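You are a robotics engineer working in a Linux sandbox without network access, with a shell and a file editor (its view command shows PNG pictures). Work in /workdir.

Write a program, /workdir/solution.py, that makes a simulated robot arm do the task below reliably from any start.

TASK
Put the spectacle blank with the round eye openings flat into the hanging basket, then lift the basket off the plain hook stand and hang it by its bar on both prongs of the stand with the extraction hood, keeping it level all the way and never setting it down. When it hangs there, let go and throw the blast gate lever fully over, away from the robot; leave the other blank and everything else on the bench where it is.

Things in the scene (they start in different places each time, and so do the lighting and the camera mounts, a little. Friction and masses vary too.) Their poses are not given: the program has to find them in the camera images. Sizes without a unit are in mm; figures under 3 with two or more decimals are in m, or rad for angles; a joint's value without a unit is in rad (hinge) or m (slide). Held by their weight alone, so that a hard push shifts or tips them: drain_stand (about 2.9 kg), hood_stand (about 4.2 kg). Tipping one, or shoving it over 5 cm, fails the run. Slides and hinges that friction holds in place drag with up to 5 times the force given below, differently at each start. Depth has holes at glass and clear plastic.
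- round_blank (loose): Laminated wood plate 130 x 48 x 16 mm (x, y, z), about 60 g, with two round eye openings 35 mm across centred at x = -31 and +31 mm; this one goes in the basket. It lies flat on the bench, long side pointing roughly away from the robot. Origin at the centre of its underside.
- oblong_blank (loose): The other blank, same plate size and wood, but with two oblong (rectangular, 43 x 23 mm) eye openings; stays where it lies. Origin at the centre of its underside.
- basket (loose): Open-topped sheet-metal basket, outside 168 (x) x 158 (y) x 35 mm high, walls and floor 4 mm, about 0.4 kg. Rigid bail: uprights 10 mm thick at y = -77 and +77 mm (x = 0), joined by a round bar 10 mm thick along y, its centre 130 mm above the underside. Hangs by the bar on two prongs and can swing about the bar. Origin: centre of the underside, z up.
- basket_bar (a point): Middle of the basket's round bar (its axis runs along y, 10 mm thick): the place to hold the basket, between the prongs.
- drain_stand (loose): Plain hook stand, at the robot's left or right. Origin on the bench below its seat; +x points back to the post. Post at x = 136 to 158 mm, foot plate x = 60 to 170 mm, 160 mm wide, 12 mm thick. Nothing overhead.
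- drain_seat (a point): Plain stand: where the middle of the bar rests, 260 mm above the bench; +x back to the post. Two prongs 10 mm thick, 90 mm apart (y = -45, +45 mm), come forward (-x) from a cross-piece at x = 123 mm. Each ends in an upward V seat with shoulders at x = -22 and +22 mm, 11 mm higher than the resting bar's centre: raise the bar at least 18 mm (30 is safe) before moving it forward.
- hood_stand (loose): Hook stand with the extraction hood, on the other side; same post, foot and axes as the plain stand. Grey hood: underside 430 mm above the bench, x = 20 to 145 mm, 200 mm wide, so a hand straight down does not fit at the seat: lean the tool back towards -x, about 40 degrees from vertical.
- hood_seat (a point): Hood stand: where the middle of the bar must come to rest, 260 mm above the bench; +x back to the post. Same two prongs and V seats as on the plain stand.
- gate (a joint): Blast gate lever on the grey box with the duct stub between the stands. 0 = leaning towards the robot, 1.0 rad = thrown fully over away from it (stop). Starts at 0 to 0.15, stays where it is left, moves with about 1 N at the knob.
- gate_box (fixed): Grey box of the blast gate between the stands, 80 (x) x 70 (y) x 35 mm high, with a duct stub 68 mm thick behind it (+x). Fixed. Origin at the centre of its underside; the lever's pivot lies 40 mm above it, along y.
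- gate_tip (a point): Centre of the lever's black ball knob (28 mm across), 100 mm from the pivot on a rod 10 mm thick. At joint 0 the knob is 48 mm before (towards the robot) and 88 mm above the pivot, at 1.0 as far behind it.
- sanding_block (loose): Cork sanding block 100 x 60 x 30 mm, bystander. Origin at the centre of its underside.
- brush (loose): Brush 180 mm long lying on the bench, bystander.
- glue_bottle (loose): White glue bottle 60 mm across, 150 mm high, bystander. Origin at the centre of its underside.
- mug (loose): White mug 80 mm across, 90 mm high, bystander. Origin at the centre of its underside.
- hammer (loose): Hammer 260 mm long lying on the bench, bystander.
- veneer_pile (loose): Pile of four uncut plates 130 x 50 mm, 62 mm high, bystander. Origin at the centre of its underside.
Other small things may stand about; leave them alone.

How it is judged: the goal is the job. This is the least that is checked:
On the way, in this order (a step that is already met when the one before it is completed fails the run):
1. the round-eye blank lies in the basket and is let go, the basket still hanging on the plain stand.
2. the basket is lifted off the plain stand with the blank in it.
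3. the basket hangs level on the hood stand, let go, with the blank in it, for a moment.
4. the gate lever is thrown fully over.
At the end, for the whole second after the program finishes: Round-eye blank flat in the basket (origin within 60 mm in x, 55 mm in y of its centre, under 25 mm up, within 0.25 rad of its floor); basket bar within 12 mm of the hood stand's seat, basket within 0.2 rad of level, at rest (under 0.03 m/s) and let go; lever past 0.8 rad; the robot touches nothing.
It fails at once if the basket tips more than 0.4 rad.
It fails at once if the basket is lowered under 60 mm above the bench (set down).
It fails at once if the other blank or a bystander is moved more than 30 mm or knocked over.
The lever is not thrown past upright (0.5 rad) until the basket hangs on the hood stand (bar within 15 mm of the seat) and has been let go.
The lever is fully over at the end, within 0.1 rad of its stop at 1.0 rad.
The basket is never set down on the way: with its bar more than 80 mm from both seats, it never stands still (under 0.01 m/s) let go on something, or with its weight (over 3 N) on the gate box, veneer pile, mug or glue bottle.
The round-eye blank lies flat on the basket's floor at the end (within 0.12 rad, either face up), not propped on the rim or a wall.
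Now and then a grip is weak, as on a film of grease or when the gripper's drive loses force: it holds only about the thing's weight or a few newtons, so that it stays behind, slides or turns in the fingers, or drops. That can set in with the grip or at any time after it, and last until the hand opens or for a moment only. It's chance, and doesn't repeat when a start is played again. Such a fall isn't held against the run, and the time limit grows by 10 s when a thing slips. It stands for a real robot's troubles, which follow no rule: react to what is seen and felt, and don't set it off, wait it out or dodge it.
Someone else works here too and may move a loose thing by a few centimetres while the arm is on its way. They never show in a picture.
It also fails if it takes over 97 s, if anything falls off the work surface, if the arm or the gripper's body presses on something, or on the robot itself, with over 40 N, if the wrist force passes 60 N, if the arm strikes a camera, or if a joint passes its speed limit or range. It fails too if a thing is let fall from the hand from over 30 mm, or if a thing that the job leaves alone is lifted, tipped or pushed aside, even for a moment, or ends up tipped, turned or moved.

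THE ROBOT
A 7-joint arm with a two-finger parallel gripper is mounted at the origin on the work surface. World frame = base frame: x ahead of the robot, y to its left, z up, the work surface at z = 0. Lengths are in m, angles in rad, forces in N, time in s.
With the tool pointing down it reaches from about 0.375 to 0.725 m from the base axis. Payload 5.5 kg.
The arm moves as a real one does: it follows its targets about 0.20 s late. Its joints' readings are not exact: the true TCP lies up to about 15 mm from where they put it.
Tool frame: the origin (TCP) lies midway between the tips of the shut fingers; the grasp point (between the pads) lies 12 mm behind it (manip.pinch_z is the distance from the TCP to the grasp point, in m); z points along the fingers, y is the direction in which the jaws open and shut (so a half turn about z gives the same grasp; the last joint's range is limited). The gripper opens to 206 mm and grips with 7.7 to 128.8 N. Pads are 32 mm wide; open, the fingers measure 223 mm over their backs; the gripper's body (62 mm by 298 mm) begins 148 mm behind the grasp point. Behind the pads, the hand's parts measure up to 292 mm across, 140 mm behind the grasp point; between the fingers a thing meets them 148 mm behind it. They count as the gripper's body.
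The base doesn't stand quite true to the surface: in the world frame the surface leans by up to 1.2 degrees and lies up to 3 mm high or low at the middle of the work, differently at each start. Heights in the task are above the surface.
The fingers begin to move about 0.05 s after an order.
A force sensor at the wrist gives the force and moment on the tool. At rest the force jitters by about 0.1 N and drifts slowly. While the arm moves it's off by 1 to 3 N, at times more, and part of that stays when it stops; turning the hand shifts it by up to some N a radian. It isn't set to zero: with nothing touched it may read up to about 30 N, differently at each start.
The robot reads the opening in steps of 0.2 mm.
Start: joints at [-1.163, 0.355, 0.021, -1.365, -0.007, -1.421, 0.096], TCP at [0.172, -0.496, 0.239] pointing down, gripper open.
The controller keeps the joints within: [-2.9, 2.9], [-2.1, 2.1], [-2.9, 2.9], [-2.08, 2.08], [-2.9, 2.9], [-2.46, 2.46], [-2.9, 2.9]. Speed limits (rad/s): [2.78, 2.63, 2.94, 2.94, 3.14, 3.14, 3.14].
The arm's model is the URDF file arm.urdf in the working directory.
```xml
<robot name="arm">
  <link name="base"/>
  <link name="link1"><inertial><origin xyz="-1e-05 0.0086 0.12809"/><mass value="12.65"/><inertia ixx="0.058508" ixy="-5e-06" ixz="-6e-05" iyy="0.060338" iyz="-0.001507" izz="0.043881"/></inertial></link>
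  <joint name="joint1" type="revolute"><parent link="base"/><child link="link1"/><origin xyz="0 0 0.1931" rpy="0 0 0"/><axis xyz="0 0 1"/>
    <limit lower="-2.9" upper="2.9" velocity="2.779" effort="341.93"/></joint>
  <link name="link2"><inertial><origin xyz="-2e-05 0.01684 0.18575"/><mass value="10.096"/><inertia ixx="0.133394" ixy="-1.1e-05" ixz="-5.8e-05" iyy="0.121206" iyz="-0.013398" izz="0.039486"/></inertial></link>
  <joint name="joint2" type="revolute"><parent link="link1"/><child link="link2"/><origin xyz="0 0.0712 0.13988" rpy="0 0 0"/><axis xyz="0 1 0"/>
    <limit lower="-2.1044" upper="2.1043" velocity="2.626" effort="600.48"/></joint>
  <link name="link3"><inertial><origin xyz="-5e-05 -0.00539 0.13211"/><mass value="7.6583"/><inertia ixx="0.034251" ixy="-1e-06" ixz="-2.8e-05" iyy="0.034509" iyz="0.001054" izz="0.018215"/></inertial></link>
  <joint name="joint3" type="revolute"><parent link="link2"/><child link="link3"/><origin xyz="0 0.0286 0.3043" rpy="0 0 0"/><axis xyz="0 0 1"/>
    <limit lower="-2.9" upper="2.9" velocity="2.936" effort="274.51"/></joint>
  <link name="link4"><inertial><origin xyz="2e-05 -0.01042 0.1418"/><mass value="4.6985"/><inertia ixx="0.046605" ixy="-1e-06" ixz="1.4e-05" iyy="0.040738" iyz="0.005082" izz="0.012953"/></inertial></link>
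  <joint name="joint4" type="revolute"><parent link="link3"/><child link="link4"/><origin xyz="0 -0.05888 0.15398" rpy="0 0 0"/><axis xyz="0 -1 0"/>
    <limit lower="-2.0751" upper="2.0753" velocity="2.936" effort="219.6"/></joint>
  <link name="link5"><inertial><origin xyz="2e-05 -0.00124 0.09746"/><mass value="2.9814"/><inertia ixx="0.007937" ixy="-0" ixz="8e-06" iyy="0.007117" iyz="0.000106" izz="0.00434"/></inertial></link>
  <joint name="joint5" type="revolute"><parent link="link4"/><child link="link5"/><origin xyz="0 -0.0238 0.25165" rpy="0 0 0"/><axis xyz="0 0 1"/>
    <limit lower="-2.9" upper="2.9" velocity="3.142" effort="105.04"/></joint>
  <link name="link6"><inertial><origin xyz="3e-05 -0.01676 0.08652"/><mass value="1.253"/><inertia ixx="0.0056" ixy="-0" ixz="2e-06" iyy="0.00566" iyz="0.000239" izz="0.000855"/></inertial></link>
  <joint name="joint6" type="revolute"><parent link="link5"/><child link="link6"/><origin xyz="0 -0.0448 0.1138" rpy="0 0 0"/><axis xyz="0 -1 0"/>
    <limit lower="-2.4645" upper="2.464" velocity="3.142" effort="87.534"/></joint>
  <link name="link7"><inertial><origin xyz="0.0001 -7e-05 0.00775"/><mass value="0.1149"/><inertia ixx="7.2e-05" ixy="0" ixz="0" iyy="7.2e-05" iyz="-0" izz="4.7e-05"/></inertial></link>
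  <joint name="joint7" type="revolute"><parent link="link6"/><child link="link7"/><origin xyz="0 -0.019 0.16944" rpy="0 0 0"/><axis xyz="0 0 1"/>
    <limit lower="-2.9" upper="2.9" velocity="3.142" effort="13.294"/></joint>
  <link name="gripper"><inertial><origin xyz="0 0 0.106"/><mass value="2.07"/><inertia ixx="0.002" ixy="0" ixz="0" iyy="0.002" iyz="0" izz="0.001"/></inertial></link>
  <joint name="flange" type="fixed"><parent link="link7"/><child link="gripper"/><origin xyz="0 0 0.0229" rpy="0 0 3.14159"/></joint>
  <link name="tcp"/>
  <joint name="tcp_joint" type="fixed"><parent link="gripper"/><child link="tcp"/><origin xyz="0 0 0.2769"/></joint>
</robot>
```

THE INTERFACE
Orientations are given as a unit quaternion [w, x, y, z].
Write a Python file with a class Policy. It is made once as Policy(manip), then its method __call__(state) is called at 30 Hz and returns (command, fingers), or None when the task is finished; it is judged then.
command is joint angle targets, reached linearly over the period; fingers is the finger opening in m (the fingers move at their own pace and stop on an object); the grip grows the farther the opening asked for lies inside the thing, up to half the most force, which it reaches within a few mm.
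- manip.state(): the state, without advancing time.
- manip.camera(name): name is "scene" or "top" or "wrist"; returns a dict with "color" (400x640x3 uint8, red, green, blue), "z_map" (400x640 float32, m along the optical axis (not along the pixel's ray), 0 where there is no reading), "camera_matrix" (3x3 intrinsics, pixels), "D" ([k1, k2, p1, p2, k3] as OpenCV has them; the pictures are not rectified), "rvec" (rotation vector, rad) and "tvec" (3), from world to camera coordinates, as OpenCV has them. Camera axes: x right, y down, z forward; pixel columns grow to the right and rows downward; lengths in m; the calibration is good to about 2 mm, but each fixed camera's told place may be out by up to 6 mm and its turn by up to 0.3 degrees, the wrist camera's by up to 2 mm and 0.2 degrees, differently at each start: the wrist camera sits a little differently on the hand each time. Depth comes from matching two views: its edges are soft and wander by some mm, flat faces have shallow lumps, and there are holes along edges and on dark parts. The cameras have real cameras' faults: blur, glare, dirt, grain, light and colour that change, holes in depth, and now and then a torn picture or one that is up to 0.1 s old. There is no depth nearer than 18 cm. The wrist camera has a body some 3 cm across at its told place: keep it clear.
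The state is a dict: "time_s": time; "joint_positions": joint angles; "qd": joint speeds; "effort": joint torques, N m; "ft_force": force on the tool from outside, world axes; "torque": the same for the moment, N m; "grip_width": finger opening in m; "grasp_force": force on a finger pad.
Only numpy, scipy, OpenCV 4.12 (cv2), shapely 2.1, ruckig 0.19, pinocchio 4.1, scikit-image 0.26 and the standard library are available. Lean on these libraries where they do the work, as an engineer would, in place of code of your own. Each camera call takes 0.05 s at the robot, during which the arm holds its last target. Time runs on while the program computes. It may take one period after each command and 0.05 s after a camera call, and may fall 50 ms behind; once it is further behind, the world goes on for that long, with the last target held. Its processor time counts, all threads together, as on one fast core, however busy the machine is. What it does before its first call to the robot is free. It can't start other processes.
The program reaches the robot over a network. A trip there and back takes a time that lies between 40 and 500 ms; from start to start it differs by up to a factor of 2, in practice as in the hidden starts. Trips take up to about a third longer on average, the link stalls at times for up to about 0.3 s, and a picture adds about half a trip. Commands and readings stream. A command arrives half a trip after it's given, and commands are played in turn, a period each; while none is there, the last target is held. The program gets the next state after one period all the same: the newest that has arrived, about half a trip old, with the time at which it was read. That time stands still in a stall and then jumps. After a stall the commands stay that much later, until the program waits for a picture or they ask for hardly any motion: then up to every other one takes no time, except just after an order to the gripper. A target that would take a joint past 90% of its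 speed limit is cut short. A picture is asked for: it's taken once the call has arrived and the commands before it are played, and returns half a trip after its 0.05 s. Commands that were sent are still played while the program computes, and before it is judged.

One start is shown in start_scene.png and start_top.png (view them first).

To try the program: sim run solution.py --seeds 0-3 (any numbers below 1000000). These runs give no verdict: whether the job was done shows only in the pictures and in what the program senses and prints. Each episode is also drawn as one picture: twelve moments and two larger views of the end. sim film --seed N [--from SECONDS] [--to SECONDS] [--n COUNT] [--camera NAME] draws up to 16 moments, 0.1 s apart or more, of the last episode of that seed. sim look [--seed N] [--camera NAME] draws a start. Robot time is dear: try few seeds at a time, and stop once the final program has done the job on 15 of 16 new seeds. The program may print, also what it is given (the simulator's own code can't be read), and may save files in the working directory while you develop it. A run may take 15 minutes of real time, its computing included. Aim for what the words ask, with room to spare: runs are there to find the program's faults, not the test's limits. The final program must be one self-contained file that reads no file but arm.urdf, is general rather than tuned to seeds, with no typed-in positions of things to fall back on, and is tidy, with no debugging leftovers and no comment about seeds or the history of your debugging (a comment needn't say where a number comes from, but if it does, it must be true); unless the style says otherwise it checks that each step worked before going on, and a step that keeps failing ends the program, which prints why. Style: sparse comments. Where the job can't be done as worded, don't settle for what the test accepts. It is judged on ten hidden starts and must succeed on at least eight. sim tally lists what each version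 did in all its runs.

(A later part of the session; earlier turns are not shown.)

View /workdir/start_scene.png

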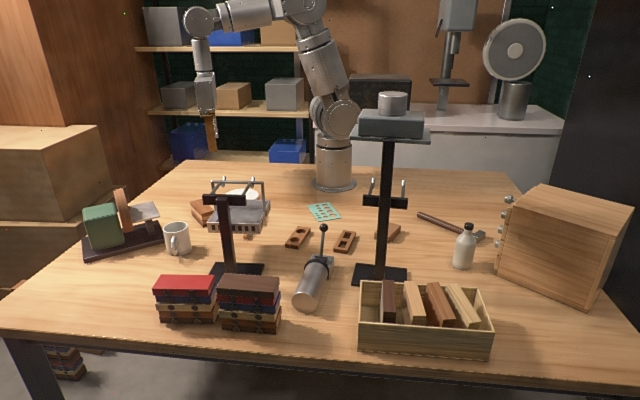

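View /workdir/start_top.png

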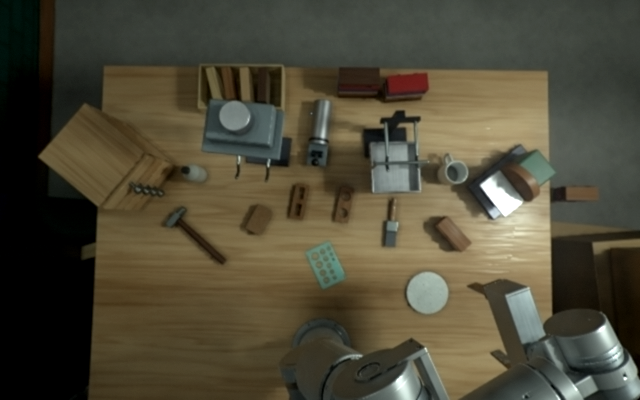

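```bash
cd /workdir; cat > solution.py <<'E'
"""Load the round-eye blank, move the basket to the hood stand, throw the blast gate.

Poses are 4x4 matrices. The top camera gives the layout; whatever is about to be
touched is measured again with the wrist camera, which shares the arm's errors.
"""
import cv2
import numpy as np
import pinocchio as pin
from scipy.ndimage import convolve1d
from scipy.optimize import least_squares
from scipy.spatial import cKDTree
from scipy.spatial.transform import Rotation
from scipy.special import expit

DT = 1 / 30
Q_MAX = np.array([2.9, 2.1, 2.9, 2.08, 2.9, 2.46, 2.9]) - 0.03
JOINT_SPEED = 1.5
# Preferred joints 2 and 3. An elbow swung out lets the wrist come nearer the base.
ELBOW_UP, ELBOW_OUT, ELBOW_FAR_OUT = (0.6, 0.0), (0.8, -1.3), (0.9, -1.9)

SEAT_Z, BAR_Z, FLOOR_Z = 0.26, 0.13, 0.004
BAR_LEAN, BAR_DEPTH, CARRY_LIFT, CARRY_BACK = np.radians(47), 0.025, 0.045, 0.065
BLANK_OPENING, BAR_OPENING = 0.1, 0.05
TRIES = 4


class Failure(Exception):
    """Ends the program."""


class Setback(Exception):
    """The current step has to be tried again."""


# ---------------------------------------------------------------- poses

def frame(xyz=(0, 0, 0), yaw=0.0, pitch=0.0, roll=0.0):
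    T = np.eye(4)
    T[:3, :3] = Rotation.from_euler("ZYX", [yaw, pitch, roll]).as_matrix()
    T[:3, 3] = xyz
    return T


def tool(xyz, lean=0.0, spin=0.0):
    """Hand pointing down and leaning back towards -x; spin 0 has the jaws along y."""
    return frame(xyz, pitch=-lean, roll=np.pi) @ frame(yaw=spin)


def backed(T, distance):
    return T @ frame((0, 0, -distance))


def inv(T):
    return np.linalg.inv(T)


def apply(T, points):
    return points @ T[:3, :3].T + T[:3, 3]


def heading(T):
    return np.arctan2(T[1, 0], T[0, 0])


def tilt(T):
    return np.arccos(np.clip(T[2, 2], -1, 1))


def gap(A, B):
    return np.linalg.norm(A[:3, 3] - B[:3, 3])


def upright(T, bench, height=None):
    local = inv(bench) @ T
    x, y, z = local[:3, 3]
    return bench @ frame((x, y, z if height is None else height), heading(local))


def facing_away(T):
    return T if T[0, 0] >= 0 else T @ frame(yaw=np.pi)


def bar_frame(basket, bench):
    """Frame at the middle of the bar, with the basket's swing taken out."""
    T = basket @ frame((0, 0, BAR_Z))
    up = T[:3, :3].T @ bench[:3, 2]
    return T @ frame(pitch=np.arctan2(up[0], up[2]))


def bar_grip(lean=BAR_LEAN):
    return backed(tool((0, 0, 0), lean, np.pi / 2), -BAR_DEPTH)


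# ---------------------------------------------------------------- arm

class Arm:
    def __init__(self):
        self.model = pin.buildModelFromUrdf("arm.urdf")
        self.data = self.model.createData()
        self.tcp = self.model.getFrameId("tcp")

    def fk(self, q):
        pin.framesForwardKinematics(self.model, self.data, q)
        return self.data.oMf[self.tcp].homogeneous.copy()

    def step(self, q, T, pull):
        J = pin.computeFrameJacobian(self.model, self.data, q, self.tcp, pin.LOCAL_WORLD_ALIGNED)
        now = self.fk(q)
        error = np.r_[T[:3, 3] - now[:3, 3], pin.log3(T[:3, :3] @ now[:3, :3].T)]
        pull = pull - 3 * np.sign(q) * np.maximum(abs(q) - Q_MAX + 0.1, 0)
        dq = pull + J.T @ np.linalg.solve(J @ J.T + 1e-6 * np.eye(6), error - J @ pull)
        return q + dq * min(1, 0.25 / (abs(dq).max() + 1e-9)), np.linalg.norm(error)

    def ik(self, T, q, elbow):
        for i in range(66):
            pull = np.zeros(7)
            if i < 60:
                pull[1:3] = 1.2 * (elbow - q[1:3])
            q, error = self.step(q, T, pull) if i < 60 else self.polish(q, T)
        return q if error < 3e-4 and (abs(q) < Q_MAX).all() else None

    def polish(self, q, T):
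        return self.step(q, T, 3 * np.sign(q) * np.maximum(abs(q) - Q_MAX + 0.1, 0))

    def line(self, q0, T1, elbow, speed, turn_speed):
        """Joint samples along a straight tool path, and the time each takes."""
        T0, q1 = self.fk(q0), self.ik(T1, q0, elbow)
        if q1 is None:
            raise Failure("a pose is out of reach")
        turn, shift = pin.log3(T1[:3, :3] @ T0[:3, :3].T), T1[:3, 3] - T0[:3, 3]
        angle, length = np.linalg.norm(turn), np.linalg.norm(shift)
        count = 2 + int(length / 0.01 + angle / 0.05 + abs(q1 - q0).max() / 0.04)
        path, T = [q0], np.eye(4)
        for s in np.arange(1, count) / count:
            T[:3, :3], T[:3, 3] = pin.exp3(s * turn) @ T0[:3, :3], T0[:3, 3] + s * shift
            q = path[-1]
            for _ in range(4):
                q, error = self.step(q, T, q0 + s * (q1 - q0) - q)
            q, error = self.polish(self.polish(q, T)[0], T)
            if error > 2e-3 or (abs(q) > Q_MAX).any():
                raise Failure("a path is out of reach")
            path.append(q)
        path = np.array(path + [q1])
        least = max(length / speed, angle / turn_speed, 1e-3) / count
        return path[1:], np.maximum(abs(np.diff(path, axis=0)).max(1) / JOINT_SPEED, least)

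    def trajectory(self, q, poses, elbow, speed, turn_speed, ramp):
        path, times = [q], [0.0]
        for T in poses:
            samples, durations = self.line(path[-1], T, elbow, speed, turn_speed)
            path.extend(samples)
            times.extend(times[-1] + np.cumsum(durations))
        half = int(ramp / DT / 2)
        t = np.arange(-half, times[-1] / DT + half + 2) * DT
        raw = np.array([np.interp(t, times, joint) for joint in np.array(path).T]).T
        window = np.hanning(2 * half + 3)[1:-1]
        return convolve1d(raw, window / window.sum(), axis=0, mode="nearest")[1:]


# ---------------------------------------------------------------- shapes: rows of point and normal, given in mm

SPACING = 2.5


def ticks(low, high):
    return np.linspace(low, high, int(np.ceil((high - low) / SPACING)) + 1)


def box(*bounds):
    faces = []
    for axis in range(3):
        for side, sign in enumerate((-1, 1)):
            axes = [[b[side]] if k == axis else ticks(*b) for k, b in enumerate(bounds)]
            p = np.stack(np.meshgrid(*axes), -1).reshape(-1, 3)
            faces.append(np.c_[p / 1000, np.tile(sign * np.eye(3)[axis], (len(p), 1))])
    return np.vstack(faces)


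def rod(a, b, radius):
    a, b = np.array(a, float), np.array(b, float)
    across = np.linalg.svd((b - a)[None])[2][1:]
    angles = np.linspace(0, 2 * np.pi, max(20, int(7 * radius / SPACING)), endpoint=False)
    n = np.c_[np.cos(angles), np.sin(angles)] @ across
    length = np.linalg.norm(b - a)
    return np.vstack([np.c_[(a + (b - a) * s / length + radius * n) / 1000, n] for s in ticks(0, length)])


def ball(centre, radius):
    k = np.arange(int(4 * radius ** 2)) + 0.5
    z, angle = 1 - 2 * k / len(k), k * np.pi * (3 - np.sqrt(5))
    n = np.c_[np.sqrt(1 - z * z) * np.cos(angle), np.sqrt(1 - z * z) * np.sin(angle), z]
    return np.c_[(centre + radius * n) / 1000, n]


def prong(y):
    bends = [(-22, y, 266), (0, y, 247), (22, y, 266), (123, y, 266)]
    return np.vstack([ball(bends[0], 5)] + [rod(a, b, 5) for a, b in zip(bends, bends[1:])])


def box_distance(p, half):
    d = abs(p) - half
    return np.linalg.norm(np.maximum(d, 0), axis=1) + np.minimum(d.max(1), 0)


def plate_distance(xy, round_eyes):
    eye = np.c_[abs(xy[:, 0]) - 0.031, xy[:, 1]]
    hole = np.hypot(*eye.T) - 0.0175 if round_eyes else box_distance(eye, (0.0215, 0.0115))
    return np.maximum(box_distance(xy, (0.065, 0.024)), -hole)


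def blank_shape():
    plate = box((-65, 65), (-24, 24), (0, 16))
    eyes = np.vstack([rod((x, 0, 0), (x, 0, 16), 17.5) for x in (-31, 31)]) * (1, 1, 1, -1, -1, -1)
    return np.vstack([plate[plate_distance(plate[:, :2], True) < 1e-6], eyes])


BLANK = blank_shape()
BASKET = np.vstack(
    [box((-84, 84), (-79, 79), (0, 4)), rod((0, -77, 130), (0, 77, 130), 5)]
    + [box((x - 2, x + 2), (-79, 79), (0, 35)) for x in (-82, 82)]
    + [box((-84, 84), (y - 2, y + 2), (0, 35)) for y in (-77, 77)]
    + [rod((0, y, 35), (0, y, 130), 5) for y in (-77, 77)])
STAND = np.vstack([prong(-45), prong(45), box((123, 135), (-60, 60), (252, 279)),
                   box((136, 158), (-15, 15), (170, 277))])
HOOD_STAND = np.vstack([STAND, box((136, 158), (-15, 15), (279, 420)), box((20, 145), (-100, 100), (430, 442))])
GATE = np.vstack([box((-40, 40), (-35, 35), (8, 35)), rod((60, 0, 35), (190, 0, 35), 34)])
LEVER = np.vstack([rod((0, 0, 25), (0, 0, 88), 5), ball((0, 0, 100), 14)])

# Footprints for the coarse search: height band, then rectangles (x0, x1, y0, y1, weight).
PRONGS_MAP = (0.238, 0.285, [(-0.05, 0.11, -0.11, 0.11, -0.3), (-0.026, 0.12, -0.052, -0.038, 1),
                             (-0.026, 0.12, 0.038, 0.052, 1), (0.118, 0.135, -0.06, 0.06, 1)])
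HOOD_MAP = (0.42, 0.56, [(-0.01, 0.175, -0.13, 0.13, -1), (0.02, 0.145, -0.1, 0.1, 1)])
BAR_MAP = (0.108, 0.15, [(-0.04, 0.04, -0.11, 0.11, -0.2), (-0.007, 0.007, -0.082, 0.082, 1)])
TRAY_MAP = (-0.01, 0.045, [(-0.11, 0.11, -0.105, 0.105, -1), (-0.084, 0.084, -0.079, 0.079, 1)])
PLATE_MAP = (0.009, 0.024, [(-0.085, 0.085, -0.044, 0.044, -0.7), (-0.065, 0.065, -0.024, 0.024, 1),
                            (-0.048, -0.014, -0.012, 0.012, 0), (0.014, 0.048, -0.012, 0.012, 0)])
GATE_MAP = (0.025, 0.09, [(-0.07, 0.19, -0.06, 0.06, -1), (-0.04, 0.19, -0.035, 0.035, 1)])
NEAR_YAWS, ALL_YAWS = np.arange(-0.5, 0.51, 0.1), np.arange(-1.5, 1.6, 0.15)


# ---------------------------------------------------------------- vision

class View:
    rays = {}

    def __init__(self, shot):
        K, z = np.array(shot["camera_matrix"], float), shot["z_map"]
        if K.tobytes() not in self.rays:
            v, u = np.indices(z.shape, dtype=np.float32)
            xy = cv2.undistortPoints(np.dstack([u, v]).reshape(-1, 1, 2), K, np.array(shot["D"], float))
            self.rays[K.tobytes()] = np.c_[xy[:, 0], np.ones(z.size)]
        R = cv2.Rodrigues(np.array(shot["rvec"], float))[0]
        self.eye = -R.T @ np.ravel(shot["tvec"])
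        seen = (z.ravel() > 0) & (z.ravel() < 1.6)
        self.points = (self.rays[K.tobytes()][seen] * z.ravel()[seen, None]) @ R + self.eye

    def drop_fingers(self, hand, opening):
        p = apply(inv(hand), self.points)
        finger = (abs(p[:, 0]) < 0.022) & (p[:, 2] < 0.002) & (abs(abs(p[:, 1]) - opening / 2 - 0.006) < 0.01)
        self.points = self.points[~finger]


def fit_bench(view, guess, bands):
    p = apply(inv(guess), view.points[::7])
    A, c = np.c_[p[:, :2], np.ones(len(p))], np.zeros(3)
    for band in bands:
        keep = abs(A @ c - p[:, 2]) < band
        if keep.sum() < 500:
            return guess
        c = np.linalg.lstsq(A[keep], p[keep, 2], rcond=None)[0]
    return guess @ frame((0, 0, c[2]), pitch=-np.arctan(c[0]), roll=np.arctan(c[1]))


def search(view, around, layers, reach, yaws, cell=0.004, count=1):
    """Best (pose, score) matches of the footprints in the xy plane of `around`."""
    half, span = int(0.21 / cell), int(reach / cell)
    size = 2 * (span + half) + 1
    p = apply(inv(around), view.points)
    gx, gy = (np.indices((2 * half + 1,) * 2) - half) * cell
    scores = np.zeros((len(yaws), 2 * span + 1, 2 * span + 1), np.float32)
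    for low, high, rects in layers:
        ij = np.rint(p[(p[:, 2] > low) & (p[:, 2] < high), :2] / cell).astype(int) + span + half
        grid = np.zeros((size, size), np.float32)
        grid[tuple(ij[((ij >= 0) & (ij < size)).all(1)].T)] = 1
        for score, yaw in zip(scores, yaws):
            x, y = gx * np.cos(yaw) + gy * np.sin(yaw), gy * np.cos(yaw) - gx * np.sin(yaw)
            mask = np.zeros(x.shape, np.float32)
            for x0, x1, y0, y1, weight in rects:
                mask[(x >= x0) & (x <= x1) & (y >= y0) & (y <= y1)] = weight
            score += cv2.matchTemplate(grid, mask / mask[mask > 0].sum(), cv2.TM_CCORR) / len(layers)
    best, which, found = scores.max(0), scores.argmax(0), []
    for _ in range(count):
        i, j = np.unravel_index(best.argmax(), best.shape)
        found.append((around @ frame(((i - span) * cell, (j - span) * cell, 0), yaws[which[i, j]]), best[i, j]))
        cv2.circle(best, (int(j), int(i)), int(0.045 / cell), -9.0, -1)
    return found


def register(view, shape, T, free=(0, 1, 2, 3, 4, 5), gates=(0.02, 0.012, 0.007, 0.004, 0.003)):
    """ICP on the sides facing the camera. Returns the pose and the share of them that was seen."""
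    free = list(free)
    eye = apply(inv(T), view.eye)
    shape = shape[((eye - shape[:, :3]) * shape[:, 3:]).sum(1) > 0]
    tree, p = cKDTree(shape[:, :3]), apply(inv(T), view.points)
    near = view.points[((p > tree.mins - 0.025) & (p < tree.maxes + 0.025)).all(1)]
    near = near[tree.query(apply(inv(T), near), distance_upper_bound=0.025)[0] < 1]
    if len(near) < 50:
        return T, 0.0
    points = near[::1 + len(near) // 4000]
    for gate in np.repeat(gates, 4):
        p = apply(inv(T), points)
        d, i = tree.query(p, distance_upper_bound=gate + 0.002)
        p, d, s = p[d < 1], d[d < 1], shape[i[d < 1]]
        offset = p - s[:, :3]
        beside = d ** 2 - (offset * s[:, 3:]).sum(1) ** 2 > (SPACING / 1300) ** 2
        n = np.where(beside[:, None], offset / (d[:, None] + 1e-9), s[:, 3:])
        r = (offset * n).sum(1)
        J = np.c_[n, np.cross(p, n)][:, free]
        W = J.T / (1 + (2 * r / gate) ** 2)
        twist = np.zeros(6)
        twist[free] = np.linalg.solve(W @ J + np.diag(np.repeat([2, 0.01], 3)[free]), W @ r)
        T = T @ pin.exp6(twist).homogeneous
    seen = cKDTree(apply(inv(T), near)).query(shape[::3, :3], distance_upper_bound=0.002)[0] < 1
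    return T, seen.mean()


def fit_plate(view, T, round_eyes):
    """Fits a blank lying in the xy plane of T. Returns its pose and the misfit, 0 to 1."""
    p = apply(inv(T), view.points)
    p = p[(abs(p[:, 0]) < 0.074) & (abs(p[:, 1]) < 0.034) & (p[:, 2] < 0.028) & (p[:, 2] > -0.01)]
    if len(p) < 800:
        return T, 1.0
    p = p[::1 + len(p) // 3000]

    def misfit(v, blur):
        c, s = np.cos(v[2]), np.sin(v[2])
        xy = (p[:, :2] - v[:2]) @ np.array([[c, -s], [s, c]])
        return expit(-plate_distance(xy, round_eyes) / blur) - np.clip(p[:, 2] / 0.016, 0, 1.5)

    v = np.zeros(3)
    for blur in (0.002, 0.0008):
        v = least_squares(misfit, v, x_scale=(1, 1, 20), args=(blur,), max_nfev=15).x
    return T @ frame((v[0], v[1], 0), v[2]), np.sqrt(np.mean(misfit(v, 0.0008) ** 2))


def find_round_blank(view, around, reach, count):
    options = []
    for guess, score in search(view, around, [PLATE_MAP], reach, ALL_YAWS, 0.003, count):
        if score > 0.25:
            T, misfit = fit_plate(view, guess, True)
            if misfit < min(0.22, 0.9 * fit_plate(view, T, False)[1]):
                options.append((misfit, T))
    return facing_away(min(options, key=lambda o: o[0])[1]) if options else None


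def lever_angle(view, gate):
    pivot = gate @ frame((0, 0, 0.04))
    p = apply(inv(pivot), view.points)
    p = p[(abs(p[:, 0]) < 0.08) & (abs(p[:, 1]) < 0.02) & (p[:, 2] > 0.02) & (p[:, 2] < 0.125)]
    tree, angles = cKDTree(LEVER[:, :3]), np.arange(-0.1, 1.11, 0.01)
    support = [np.sum(1 - np.minimum(tree.query(apply(frame(pitch=0.5 - a), p), distance_upper_bound=0.003)[0] / 0.003, 1))
               for a in angles]
    return angles[np.argmax(support)] if max(support) > 20 else None


def hand_clearance(points, hand, opening):
    p = apply(inv(hand), points)
    p[:, 1] = abs(p[:, 1])
    body = box_distance(p - (0, 0, -0.216), (0.031, 0.149, 0.064))
    finger = box_distance(p - (0, opening / 2 + 0.006, -0.076), (0.016, 0.006, 0.076))
    return np.sort(np.minimum(body, finger + 0.008))[min(8, len(p) - 1)]


# ---------------------------------------------------------------- the job

class Policy:
    def __init__(self, manip):
        self.manip, self.arm = manip, Arm()
        self.state = manip.state()
        self.q = np.array(self.state["joint_positions"], float)
        self.fingers, self.elbow, self.held_width = 0.2, ELBOW_OUT, None
        self.forces = []
        self.job = self.run()

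    def __call__(self, state):
        self.state = state
        self.forces = self.forces[-3:] + [np.array(state["ft_force"])]
        return next(self.job, None)

    def run(self):
        try:
            self.survey()
            for step in (self.load_basket, self.move_basket, self.throw_gate):
                yield from self.repeat(step)
            print("Job done.")
        except Failure as reason:
            print(f"Stopped: {reason}.")

    def repeat(self, step):
        for _ in range(TRIES):
            try:
                return (yield from step())
            except Setback as reason:
                print(f"{self.state['time_s']:.1f} s, {step.__name__}: {reason}.")
        raise Failure(f"{step.__name__} failed {TRIES} times")

    # -- moving and sensing

    @property
    def hand(self):
        return self.arm.fk(self.q)

    @property
    def force(self):
        return np.mean(self.forces, axis=0)

    def hold(self, seconds):
        for _ in range(round(seconds / DT)):
            yield self.q, self.fingers

    def settle(self, seconds=0.35):
        """Holds still until the readings show the effect of everything ordered so far."""
        until = self.state["time_s"] + self.trip + seconds
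        while self.state["time_s"] < until:
            yield self.q, self.fingers

    def dropped(self):
        return self.held_width is not None and self.state["grip_width"] < self.held_width / 2

    def move(self, *poses, speed=0.35, turn_speed=1.3, ramp=0.5, limit=25.0):
        """Moves through the poses. Backs off if the force changes by more than the limit."""
        path = self.arm.trajectory(self.q, poses, self.elbow, speed, turn_speed, ramp)
        start = self.force
        for i, self.q in enumerate(path):
            yield self.q, self.fingers
            if self.dropped():
                yield from self.brake(path, i)
                return
            if np.linalg.norm(self.force - start) > limit:
                j = yield from self.brake(path, i)
                for self.q in path[j::-1]:
                    yield self.q, self.fingers
                raise Setback("bumped into something")

    def brake(self, path, i):
        for i in np.minimum(i + np.cumsum(np.linspace(0.8, 0.2, 4)), len(path) - 1):
            self.q = np.array([np.interp(i, np.arange(len(path)), joint) for joint in path.T])
            yield self.q, self.fingers
        return int(i)

    def feel(self, direction, travel, threshold, step=0.001):
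        """Steps along the direction until something pushes back. Returns whether it did."""
        yield from self.settle()
        start = self.force
        for _ in range(round(travel / step)):
            yield from self.move(frame(direction * step) @ self.hand, ramp=0.1)
            yield from self.settle(0.25)
            if (start - self.force) @ direction > threshold:
                return True
        return False

    def set_fingers(self, opening):
        self.fingers, self.held_width = opening, None
        yield from self.settle(0.15)
        for _ in range(15):
            before = self.state["grip_width"]
            yield from self.settle(0.1 - self.trip)
            if abs(self.state["grip_width"] - before) < 0.0005:
                break

    def grasp(self, width):
        yield from self.set_fingers(0.0)
        if abs(self.state["grip_width"] - width) < 0.004 and self.state["grasp_force"] > 20:
            self.held_width = width
        return self.held_width is not None

    def look(self):
        yield from self.hold(0.5)
        view = View(self.manip.camera("wrist"))
        self.state = self.manip.state()
        view.drop_fingers(self.hand, self.state["grip_width"])
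        view.bench = fit_bench(view, self.bench, (0.02, 0.008, 0.004, 0.003, 0.002))
        return view

    def measure(self, what, finder):
        for _ in range(3):
            found = finder((yield from self.look()))
            if found is not None:
                return found
        raise Setback(f"cannot see {what}")

    def survey(self):
        for _ in range(TRIES):
            before = self.manip.state()["time_s"]
            view = View(self.manip.camera("top"))
            self.trip = np.clip(self.manip.state()["time_s"] - before, 0.15, 0.6)
            self.bench = fit_bench(view, np.eye(4), (0.035, 0.015, 0.008, 0.005, 0.004, 0.004))
            ahead = self.bench @ frame((0.55, 0, 0))
            hanging = ahead @ frame((0, 0, SEAT_Z - BAR_Z))
            (self.basket, a), = search(view, hanging, [BAR_MAP, TRAY_MAP], 0.4, NEAR_YAWS, 0.005)
            (self.hood, b), = search(view, ahead, [PRONGS_MAP, HOOD_MAP], 0.4, NEAR_YAWS, 0.005)
            between = self.bench @ frame((*(self.basket[:2, 3] + self.hood[:2, 3]) / 2, 0))
            (self.gate, c), = search(view, between, [GATE_MAP], 0.18, NEAR_YAWS, 0.005)
            plates = search(view, between @ frame((-0.1, 0, 0)), [PLATE_MAP], 0.16, NEAR_YAWS, 0.005, 2)
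            self.blank_area = np.mean([T[:3, 3] for T, _ in plates], axis=0)
            if min(a, b, c, plates[0][1]) > 0.35:
                return
        raise Failure("the stands, the gate or the blanks are not to be seen")

    def find_basket(self, view):
        guess = upright(self.basket, view.bench)
        (guess, _), = search(view, guess, [BAR_MAP, TRAY_MAP], 0.07, NEAR_YAWS)
        T, seen = register(view, BASKET, guess)
        if seen > 0.2:
            self.basket, self.level = T, view.bench
            return T

    def find_hood(self, view):
        (guess, _), = search(view, upright(self.hood, view.bench, 0), [PRONGS_MAP], 0.07, NEAR_YAWS)
        T, seen = register(view, HOOD_STAND, guess, free=(0, 1, 2, 5))
        if seen > 0.1:
            self.hood = T
            return T

    # -- the blank

    def load_basket(self):
        self.elbow = ELBOW_OUT
        blank, grip = yield from self.approach_blank()
        yield from self.pick_blank(blank, grip)
        yield from self.insert_blank(blank, grip)

    def approach_blank(self):
        self.fingers = 0.2
        area = upright(frame(self.blank_area), self.bench, 0)
        yield from self.move(area @ tool((-0.06, 0, 0.18)), speed=0.45, ramp=0.6)
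        blank, view = yield from self.measure("the round-eye blank", lambda v: self.blank_near(v, area, 0.2, 4))
        grip = self.choose_grip(blank, view)
        self.fingers = BLANK_OPENING
        for _ in range(TRIES):
            yield from self.move(backed(blank @ grip, 0.06))
            last = blank
            blank, view = yield from self.measure("the round-eye blank", lambda v: self.blank_near(v, last, 0.07, 2))
            if gap(blank, last) < 0.012:
                return blank, grip
            grip = self.choose_grip(blank, view)
        raise Setback("the blank keeps moving")

    @staticmethod
    def blank_near(view, T, reach, count):
        blank = find_round_blank(view, upright(T, view.bench, 0), reach, count)
        return None if blank is None else (blank, view)

    def choose_grip(self, blank, view):
        """Hand pose in the blank's frame: near the middle, but clear of the basket and the rest."""
        p = apply(inv(blank), view.points[::2])
        other = (p[:, 2] > 0.008) & (box_distance(p[:, :2], (0.065, 0.024)) > 0.006) & (p[:, 2] < 0.2)
        obstacles = np.vstack([p[other], apply(inv(blank) @ self.basket, BASKET[::5, :3])])
        options = []
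        for x, degrees in ((-0.02, 15), (-0.02, 20), (-0.03, 20), (-0.03, 25), (-0.03, 12),
                           (-0.045, 15), (-0.045, 25), (-0.045, 5)):
            lean = np.radians(degrees)
            grip = tool((x, 0, 0.003 + 0.016 * np.sin(lean)), lean)
            if self.arm.ik(blank @ grip, self.q, self.elbow) is not None:
                options.append((hand_clearance(obstacles, grip, BLANK_OPENING), grip))
                if options[-1][0] > 0.022:
                    break
        room, grip = max(options, key=lambda o: o[0], default=(0, None))
        if room < 0.006:
            raise Failure("there is no room to grasp the blank")
        return grip

    def pick_blank(self, blank, grip):
        self.blank_area = blank[:3, 3]
        yield from self.move(backed(blank @ grip, 0.02), blank @ grip, speed=0.08, ramp=0.4, limit=12)
        yield from self.hold(0.25)
        if not (yield from self.grasp(0.048)):
            yield from self.leave_blank(blank @ grip)
            raise Setback("no firm grip on the blank")
        yield from self.move(backed(blank @ grip, 0.04), speed=0.15, ramp=0.4)
        yield from self.check_blank(blank, grip, 0.12)

    def leave_blank(self, hand):
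        yield from self.set_fingers(BLANK_OPENING)
        yield from self.move(backed(hand, 0.08))

    def check_blank(self, blank, grip, most_turn, view=None):
        """Pose of the hand in the held blank's frame. Puts a blank that has slipped back down."""
        view = view or (yield from self.look())
        if self.dropped():
            self.held_width = None
            raise Setback("the blank slipped out")
        pads = self.hand @ inv(grip) @ frame(grip[:3, 3])
        seen = 0
        for turn in (0, 0.3, 0.6, 0.9, 1.2):
            fit = register(view, BLANK, pads @ frame(pitch=turn) @ frame(-grip[:3, 3]), free=(0, 1, 2, 4),
                           gates=(0.012, 0.007, 0.004, 0.003))
            if fit[1] > seen:
                held, seen = fit
            if seen > 0.4:
                break
        turn = np.pi / 2
        if seen > 0.2:
            now = inv(held) @ self.hand
            turn = tilt(now @ inv(grip))
            if turn < most_turn and gap(now, grip) < 0.008 and now[2, 3] < 0.013:
                return now
        yield from self.lay_blank_down(blank, grip, turn)
        raise Setback("the blank turned or slid in the fingers")

    def lay_blank_down(self, blank, grip, turn):
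        """Swings a blank that hangs nose down flat again, with its nose on the bench."""
        nose = 0.065 - grip[0, 3]
        arc = [blank @ frame((0.5 * nose * (1 - np.cos(a)), 0, nose * np.sin(a))) @ grip
               for a in np.linspace(turn, 0, 6)]
        if self.hand[2, 3] > blank[2, 3] + 0.12:
            yield from self.move(self.midway(grip, 0.21), self.midway(grip, 0.125), speed=0.2)
        yield from self.move(frame((0, 0, 0.015)) @ arc[0], speed=0.15)
        self.fingers = self.state["grip_width"] - 0.0006
        try:
            yield from self.move(*arc, speed=0.06, ramp=0.3, limit=20)
            yield from self.hold(0.3)
        finally:
            self.held_width = None
        yield from self.leave_blank(self.hand)

    def midway(self, grip, height):
        """Hand pose with the blank in the free space between the stands, in front of the gate."""
        middle = (self.basket[:3, 3] + self.hood[:3, 3]) / 2
        spot = upright(frame((self.gate[0, 3] - 0.2, middle[1], 0)), self.bench, height)
        return spot @ grip

    def insert_blank(self, blank, grip):
        basket = upright(self.basket, self.bench)
        yield from self.move(self.midway(grip, 0.1), self.midway(grip, 0.19),
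                             basket @ frame((-0.12, 0, 0.065)) @ grip, speed=0.25)
        view = yield from self.look()
        now = yield from self.check_blank(blank, grip, 0.25, view)
        if self.find_basket(view) is None:
            yield from self.measure("the basket", self.find_basket)
        basket = self.basket
        rest = basket @ frame((-0.004, 0, FLOOR_Z + 0.002)) @ now
        yield from self.move(basket @ frame((-0.09, 0, 0.052)) @ now, basket @ frame((-0.01, 0, 0.047)) @ now,
                             basket @ frame((-0.004, 0, 0.025)) @ now, rest, speed=0.09, ramp=0.35, limit=10)
        yield from self.hold(0.3)
        yield from self.set_fingers(0.06)
        yield from self.move(backed(self.hand, 0.15), speed=0.2)
        self.fingers = 0.12
        yield from self.measure("the blank lying in the basket", self.blank_in_basket)

    def blank_in_basket(self, view):
        if self.find_basket(view) is None:
            return None
        p = apply(inv(self.basket), view.points)
        view.points = view.points[(abs(p[:, 0]) < 0.077) & (abs(p[:, 1]) < 0.072)]
        return find_round_blank(view, self.basket @ frame((0, 0, FLOOR_Z)), 0.06, 1)

    # -- the basket

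    def move_basket(self):
        self.elbow = ELBOW_FAR_OUT
        seat = yield from self.grasp_bar()
        grip = yield from self.lift_basket(seat)
        yield from self.carry_basket(seat, grip)
        yield from self.hang_basket(grip)

    @staticmethod
    def viewpoint(seat, grip):
        """In front of a seat, shifted so that the wrist camera sees both prongs."""
        return seat @ frame((-CARRY_BACK, 0.055, CARRY_LIFT)) @ grip

    def grasp_bar(self):
        self.fingers = BAR_OPENING
        bar = bar_frame(self.basket, self.bench)
        yield from self.move(backed(self.viewpoint(bar, bar_grip()), 0.03))
        yield from self.measure("the basket", self.find_basket)
        bar = bar_frame(self.basket, self.level)
        # Aimed a little high, so that closing lifts the bar rather than pressing it into the seat.
        hand = bar @ frame((0, 0, 0.002)) @ bar_grip()
        yield from self.move(backed(hand, 0.06), speed=0.2, ramp=0.4)
        yield from self.move(hand, speed=0.08, ramp=0.4, limit=10)
        yield from self.hold(0.25)
        if not (yield from self.grasp(0.01)):
            yield from self.leave_bar()
            raise Setback("no firm grip on the bar")
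        return bar

    def leave_bar(self):
        yield from self.set_fingers(BAR_OPENING)
        yield from self.move(backed(self.hand, 0.07), speed=0.15, ramp=0.4)

    def held_bar(self, view, grip):
        """Pose of the hand in the held bar's frame, or None."""
        T, seen = register(view, BASKET, self.hand @ inv(grip) @ frame((0, 0, -BAR_Z)))
        if seen > 0.15:
            return inv(bar_frame(T, view.bench)) @ self.hand

    def lift_basket(self, seat):
        grip = bar_grip()
        yield from self.move(seat @ frame((0, 0, 0.015)) @ grip, speed=0.06, ramp=0.4)
        now = self.held_bar((yield from self.look()), grip)
        if self.dropped() or now is None or gap(now, grip) > 0.007:
            self.held_width = None
            if not self.dropped() and now is not None:
                yield from self.move(seat @ frame((0, 0, 0.002)) @ now, speed=0.06, ramp=0.4)
            yield from self.leave_bar()
            raise Setback("the bar slid in the fingers")
        return now

    def carry_basket(self, seat, grip):
        goal = self.hood @ frame((0, 0, SEAT_Z))
        side = np.sign(goal[1, 3] - seat[1, 3])
        middle = upright(frame((seat[:3, 3] + goal[:3, 3]) / 2), self.bench)
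        way = [seat @ frame((0, 0, CARRY_LIFT)), seat @ frame((-CARRY_BACK, 0, CARRY_LIFT))]
        yield from self.move(*[T @ grip for T in way], speed=0.12, ramp=0.4)
        way = [seat @ frame((-CARRY_BACK, 0.14 * side, CARRY_LIFT + 0.01), 0.15 * side),
               middle @ frame((-0.035, 0, CARRY_LIFT + 0.02)),
               goal @ frame((-CARRY_BACK, -0.14 * side, CARRY_LIFT + 0.01), -0.15 * side)]
        yield from self.move(*[T @ grip for T in way], self.viewpoint(goal, grip), speed=0.2, turn_speed=0.6, ramp=0.7)

    def hang_basket(self, grip):
        for _ in range(TRIES):
            view = yield from self.look()
            if self.dropped():
                raise Failure("the basket fell")
            now = self.held_bar(view, grip)
            if now is not None and self.find_hood(view) is not None:
                break
        else:
            raise Failure("cannot see the hood stand and the basket")
        seat = self.hood @ frame((0, 0, SEAT_Z))
        way = [(-CARRY_BACK, 0, CARRY_LIFT), (-0.04, 0, 0.035), (0, 0, 0.033), (0, 0, 0.015)]
        yield from self.move(*[seat @ frame(p) @ now for p in way], speed=0.1, ramp=0.4, limit=10)
        yield from self.move(seat @ frame((0, 0, 0.003)) @ now, speed=0.03, ramp=0.3, limit=10)
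        touched = yield from self.feel(-seat[:3, 2], 0.007, 2.0)
        print("touched", touched)
        yield from self.leave_bar()
        self.basket = seat @ frame((0, 0, -BAR_Z))
        yield from self.move(backed(self.viewpoint(seat, bar_grip()), 0.03), speed=0.2)
        view = yield from self.look()
        self.find_basket(view), self.find_hood(view)
        print(inv(self.hood) @ self.basket @ frame((0, 0, BAR_Z)))

    # -- the gate

    def find_gate(self, view):
        (guess, _), = search(view, upright(self.gate, view.bench, 0), [GATE_MAP], 0.04, NEAR_YAWS)
        T, seen = register(view, GATE, guess, free=(0, 1, 2, 5))
        angle = lever_angle(view, T) if seen > 0.2 else None
        if angle is not None:
            self.gate = T
        return angle

    def throw_gate(self):
        def pusher(x, y=0.0, z=0.117, lean=0.0):
            return self.gate @ tool((x, y, z), lean, np.pi / 2)

        self.fingers = 0.0
        if self.elbow != ELBOW_UP:
            self.elbow = ELBOW_OUT
            yield from self.move(pusher(-0.16, 0.05, 0.27, 0.35))
            self.elbow = ELBOW_UP
        yield from self.move(pusher(-0.1, 0.05, 0.17))
        yield from self.measure("the gate", self.find_gate)
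        stop = 0.1 * np.sin(0.5) - 0.014 - 0.009
        yield from self.move(pusher(-0.1, 0, 0.125), pusher(-0.085), speed=0.15, ramp=0.4)
        yield from self.move(pusher(stop - 0.003), speed=0.08, ramp=0.5, limit=20)
        touched = yield from self.feel(self.gate[:3, 0], 0.007, 5.0)
        print("touched", touched)
        yield from self.move(pusher(-0.02, 0, 0.13), pusher(-0.06, 0.05, 0.17), speed=0.15, ramp=0.4)
        angle = yield from self.measure("the gate", self.find_gate)
        print("angle", angle)
        if angle < 0.95:
            raise Setback(f"the lever stands at {angle:.2f} rad")
E
cat > dev/t1.py <<'E'
exec(open('solution.py').read())
import pickle,glob,time
np.set_printoptions(precision=4,suppress=True,linewidth=150)
d=pickle.load(open(sorted(glob.glob('data/g1*'))[-1],'rb'));B,D,H,pl,G=d['poses'];arm=Arm()
def V(n,i):
    v=View(d[n][i]);v.drop_fingers(arm.fk(d[n][4]),d[n][3]['grip_width']);v.bench=fit_bench(v,B,(0.02, 0.008, 0.004, 0.003, 0.002));return v
def s(T): return np.r_[T[:3,3],Rotation.from_matrix(T[:3,:3]).as_euler('ZYX')]
for i in (0,1):
  for n in ('over','pre'):
    v=V(n,i);t=time.time()
    for g,sc in search(v,upright(pl[0],v.bench,0),[PLATE_MAP],.2,ALL_YAWS,.003,4):
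        T,m=fit_plate(v,g,True);print(n,s(T),sc,m,fit_plate(v,T,False)[1])
    print(time.time()-t)
  for n in ('ins','bar'):
    v=V(n,i);t=time.time();(g,sc),=search(v,upright(D,v.bench,.13),[BAR_MAP,TRAY_MAP],.07,NEAR_YAWS);T,seen=register(v,BASKET,g);print(n,s(g),s(T@frame((0,0,.13))),sc,seen,time.time()-t)
    T,seen=register(v,STAND,upright(g,v.bench,0),free=(0,1,2,5));print('  stand',s(T@frame((0,0,.26))),seen)
  v=V('hang',i);t=time.time();(g,sc),=search(v,upright(H,v.bench,0),[PRONGS_MAP],.07,NEAR_YAWS);T,seen=register(v,HOOD_STAND,g,free=(0,1,2,5));print('hang',s(g),s(T),sc,seen,time.time()-t)
  v=V('gate',i);t=time.time();(g,sc),=search(v,upright(G,v.bench,0),[GATE_MAP],.04,NEAR_YAWS);T,seen=register(v,GATE,g,free=(0,1,2,5));print('gate',s(g),s(T),sc,seen,lever_angle(v,T),time.time()-t)
E
python dev/t1.py
```

```text
over [ 0.5317  0.0597  0.0082 -0.1962  0.0001  0.0101] 0.82397664 0.11892977957887545 0.2839976643369483
over [ 0.5316 -0.0924  0.0067 -0.0526 -0.0013  0.01  ] 0.7815109 0.2826853424701245 0.12414266622851065
over [ 0.479  -0.2846  0.0047 -0.5955  0.0041  0.0093] 0.49864078 0.5847087446554597 0.5756918882424066
over [ 0.5825  0.05    0.0082 -0.1811 -0.      0.0101] 0.46580514 0.46231753196734815 0.4648877959495606
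1.32631516456604
pre [ 0.531  -0.0913  0.0057 -0.0495 -0.0008  0.0099] 0.7711501 0.2863073196549019 0.10564164049985962
pre [ 0.5304  0.0606  0.0072 -0.1988  0.0007  0.01  ] 0.6684211 0.1654672861418826 0.32404833295810004
pre [ 0.4983 -0.2707  0.0039 -0.2158  0.0009  0.0099] 0.4674464 0.6201048656386086 0.5949550189707757
pre [ 0.5815  0.0506  0.0072 -0.1914  0.0006  0.01  ] 0.4660819 0.47521606691570906 0.4771443035880677
1.6813523769378662
ins [ 0.6284 -0.2639  0.1344 -0.2     0.0013  0.008 ] [ 0.6276 -0.2645  0.2637 -0.1483 -0.0011  0.0082] 0.74739707 0.6270447110141767 0.30661535263061523
  stand [ 0.6323 -0.2651  0.2676 -0.1473  0.0009  0.008 ] 0.09279368213228036
bar [ 0.6268 -0.2714  0.1332 -0.2     0.0014  0.0053] [ 0.6276 -0.2631  0.2626 -0.1504  0.0004  0.0069] 0.5249996 0.39288558534642953 0.322983980178833
  stand [ 0.6273 -0.2635  0.2618 -0.1433  0.0011  0.0053] 0.33755274261603374
hang [ 0.6448  0.2574  0.0105  0.1    -0.0051  0.0059] [ 0.6441  0.2583  0.0101  0.0655 -0.0049  0.0061] 0.622905 0.36417630509534227 0.21259427070617676
gate [ 0.6747 -0.0376  0.0086  0.0999 -0.0089  0.0055] [ 0.6748 -0.0315  0.0077  0.0549 -0.0086  0.0059] 0.85177666 0.7298091042584435 0.08999999999999989 0.3595404624938965
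over [ 0.5316  0.0599  0.0082 -0.1949 -0.0001  0.0101] 0.8204678 0.12241073427678266 0.2869118505467024
over [ 0.5312 -0.0926  0.0067 -0.0503 -0.0016  0.01  ] 0.7654075 0.2862166946391905 0.12192407196856521
over [ 0.4769 -0.2837  0.0047 -0.6007  0.0039  0.0094] 0.52485436 0.5979100206305539 0.5956693937970685
over [ 0.5829  0.0503  0.0082 -0.1778 -0.0003  0.0101] 0.46421468 0.45936145007250695 0.46204062917868444
1.3215036392211914
pre [ 0.531  -0.0915  0.0058 -0.0484 -0.0006  0.0099] 0.7707753 0.28853079836062306 0.11076236344992887
pre [ 0.5305  0.0606  0.0073 -0.197   0.0009  0.0099] 0.6662768 0.1685406122589222 0.3240429464368244
pre [ 0.4953 -0.2717  0.0039 -0.2377  0.0013  0.0099] 0.4840156 0.6257436039542273 0.5991828322439737
pre [ 0.5815  0.0506  0.0072 -0.1918  0.0008  0.0099] 0.46838963 0.4733104763579239 0.475545260963075
1.6465132236480713
ins [ 0.6284 -0.2639  0.1344 -0.2     0.0015  0.0081] [ 0.6276 -0.2645  0.2637 -0.1481 -0.0011  0.0085] 0.73010516 0.5943293347873501 0.372189998626709
  stand [ 0.6322 -0.2651  0.2676 -0.1481  0.0011  0.0081] 0.09180651530108588
bar [ 0.6221 -0.2745  0.1332 -0.1     0.0006  0.0055] [ 0.6275 -0.2635  0.2626 -0.1496 -0.0008  0.0057] 0.5255175 0.39476553980370777 0.39647412300109863
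  stand [ 0.6271 -0.2635  0.2617 -0.1461  0.0009  0.0054] 0.3142361111111111
hang [ 0.6448  0.2574  0.0104  0.1    -0.0052  0.0056] [ 0.6442  0.2583  0.0101  0.0647 -0.005   0.0058] 0.6103352 0.35823694904657705 0.2725951671600342
gate [ 0.6747 -0.0376  0.0086  0.0999 -0.0089  0.0053] [ 0.6745 -0.0316  0.0077  0.0546 -0.0087  0.0057] 0.848731 0.7320117474302497 0.0999999999999999 0.48130249977111816
```

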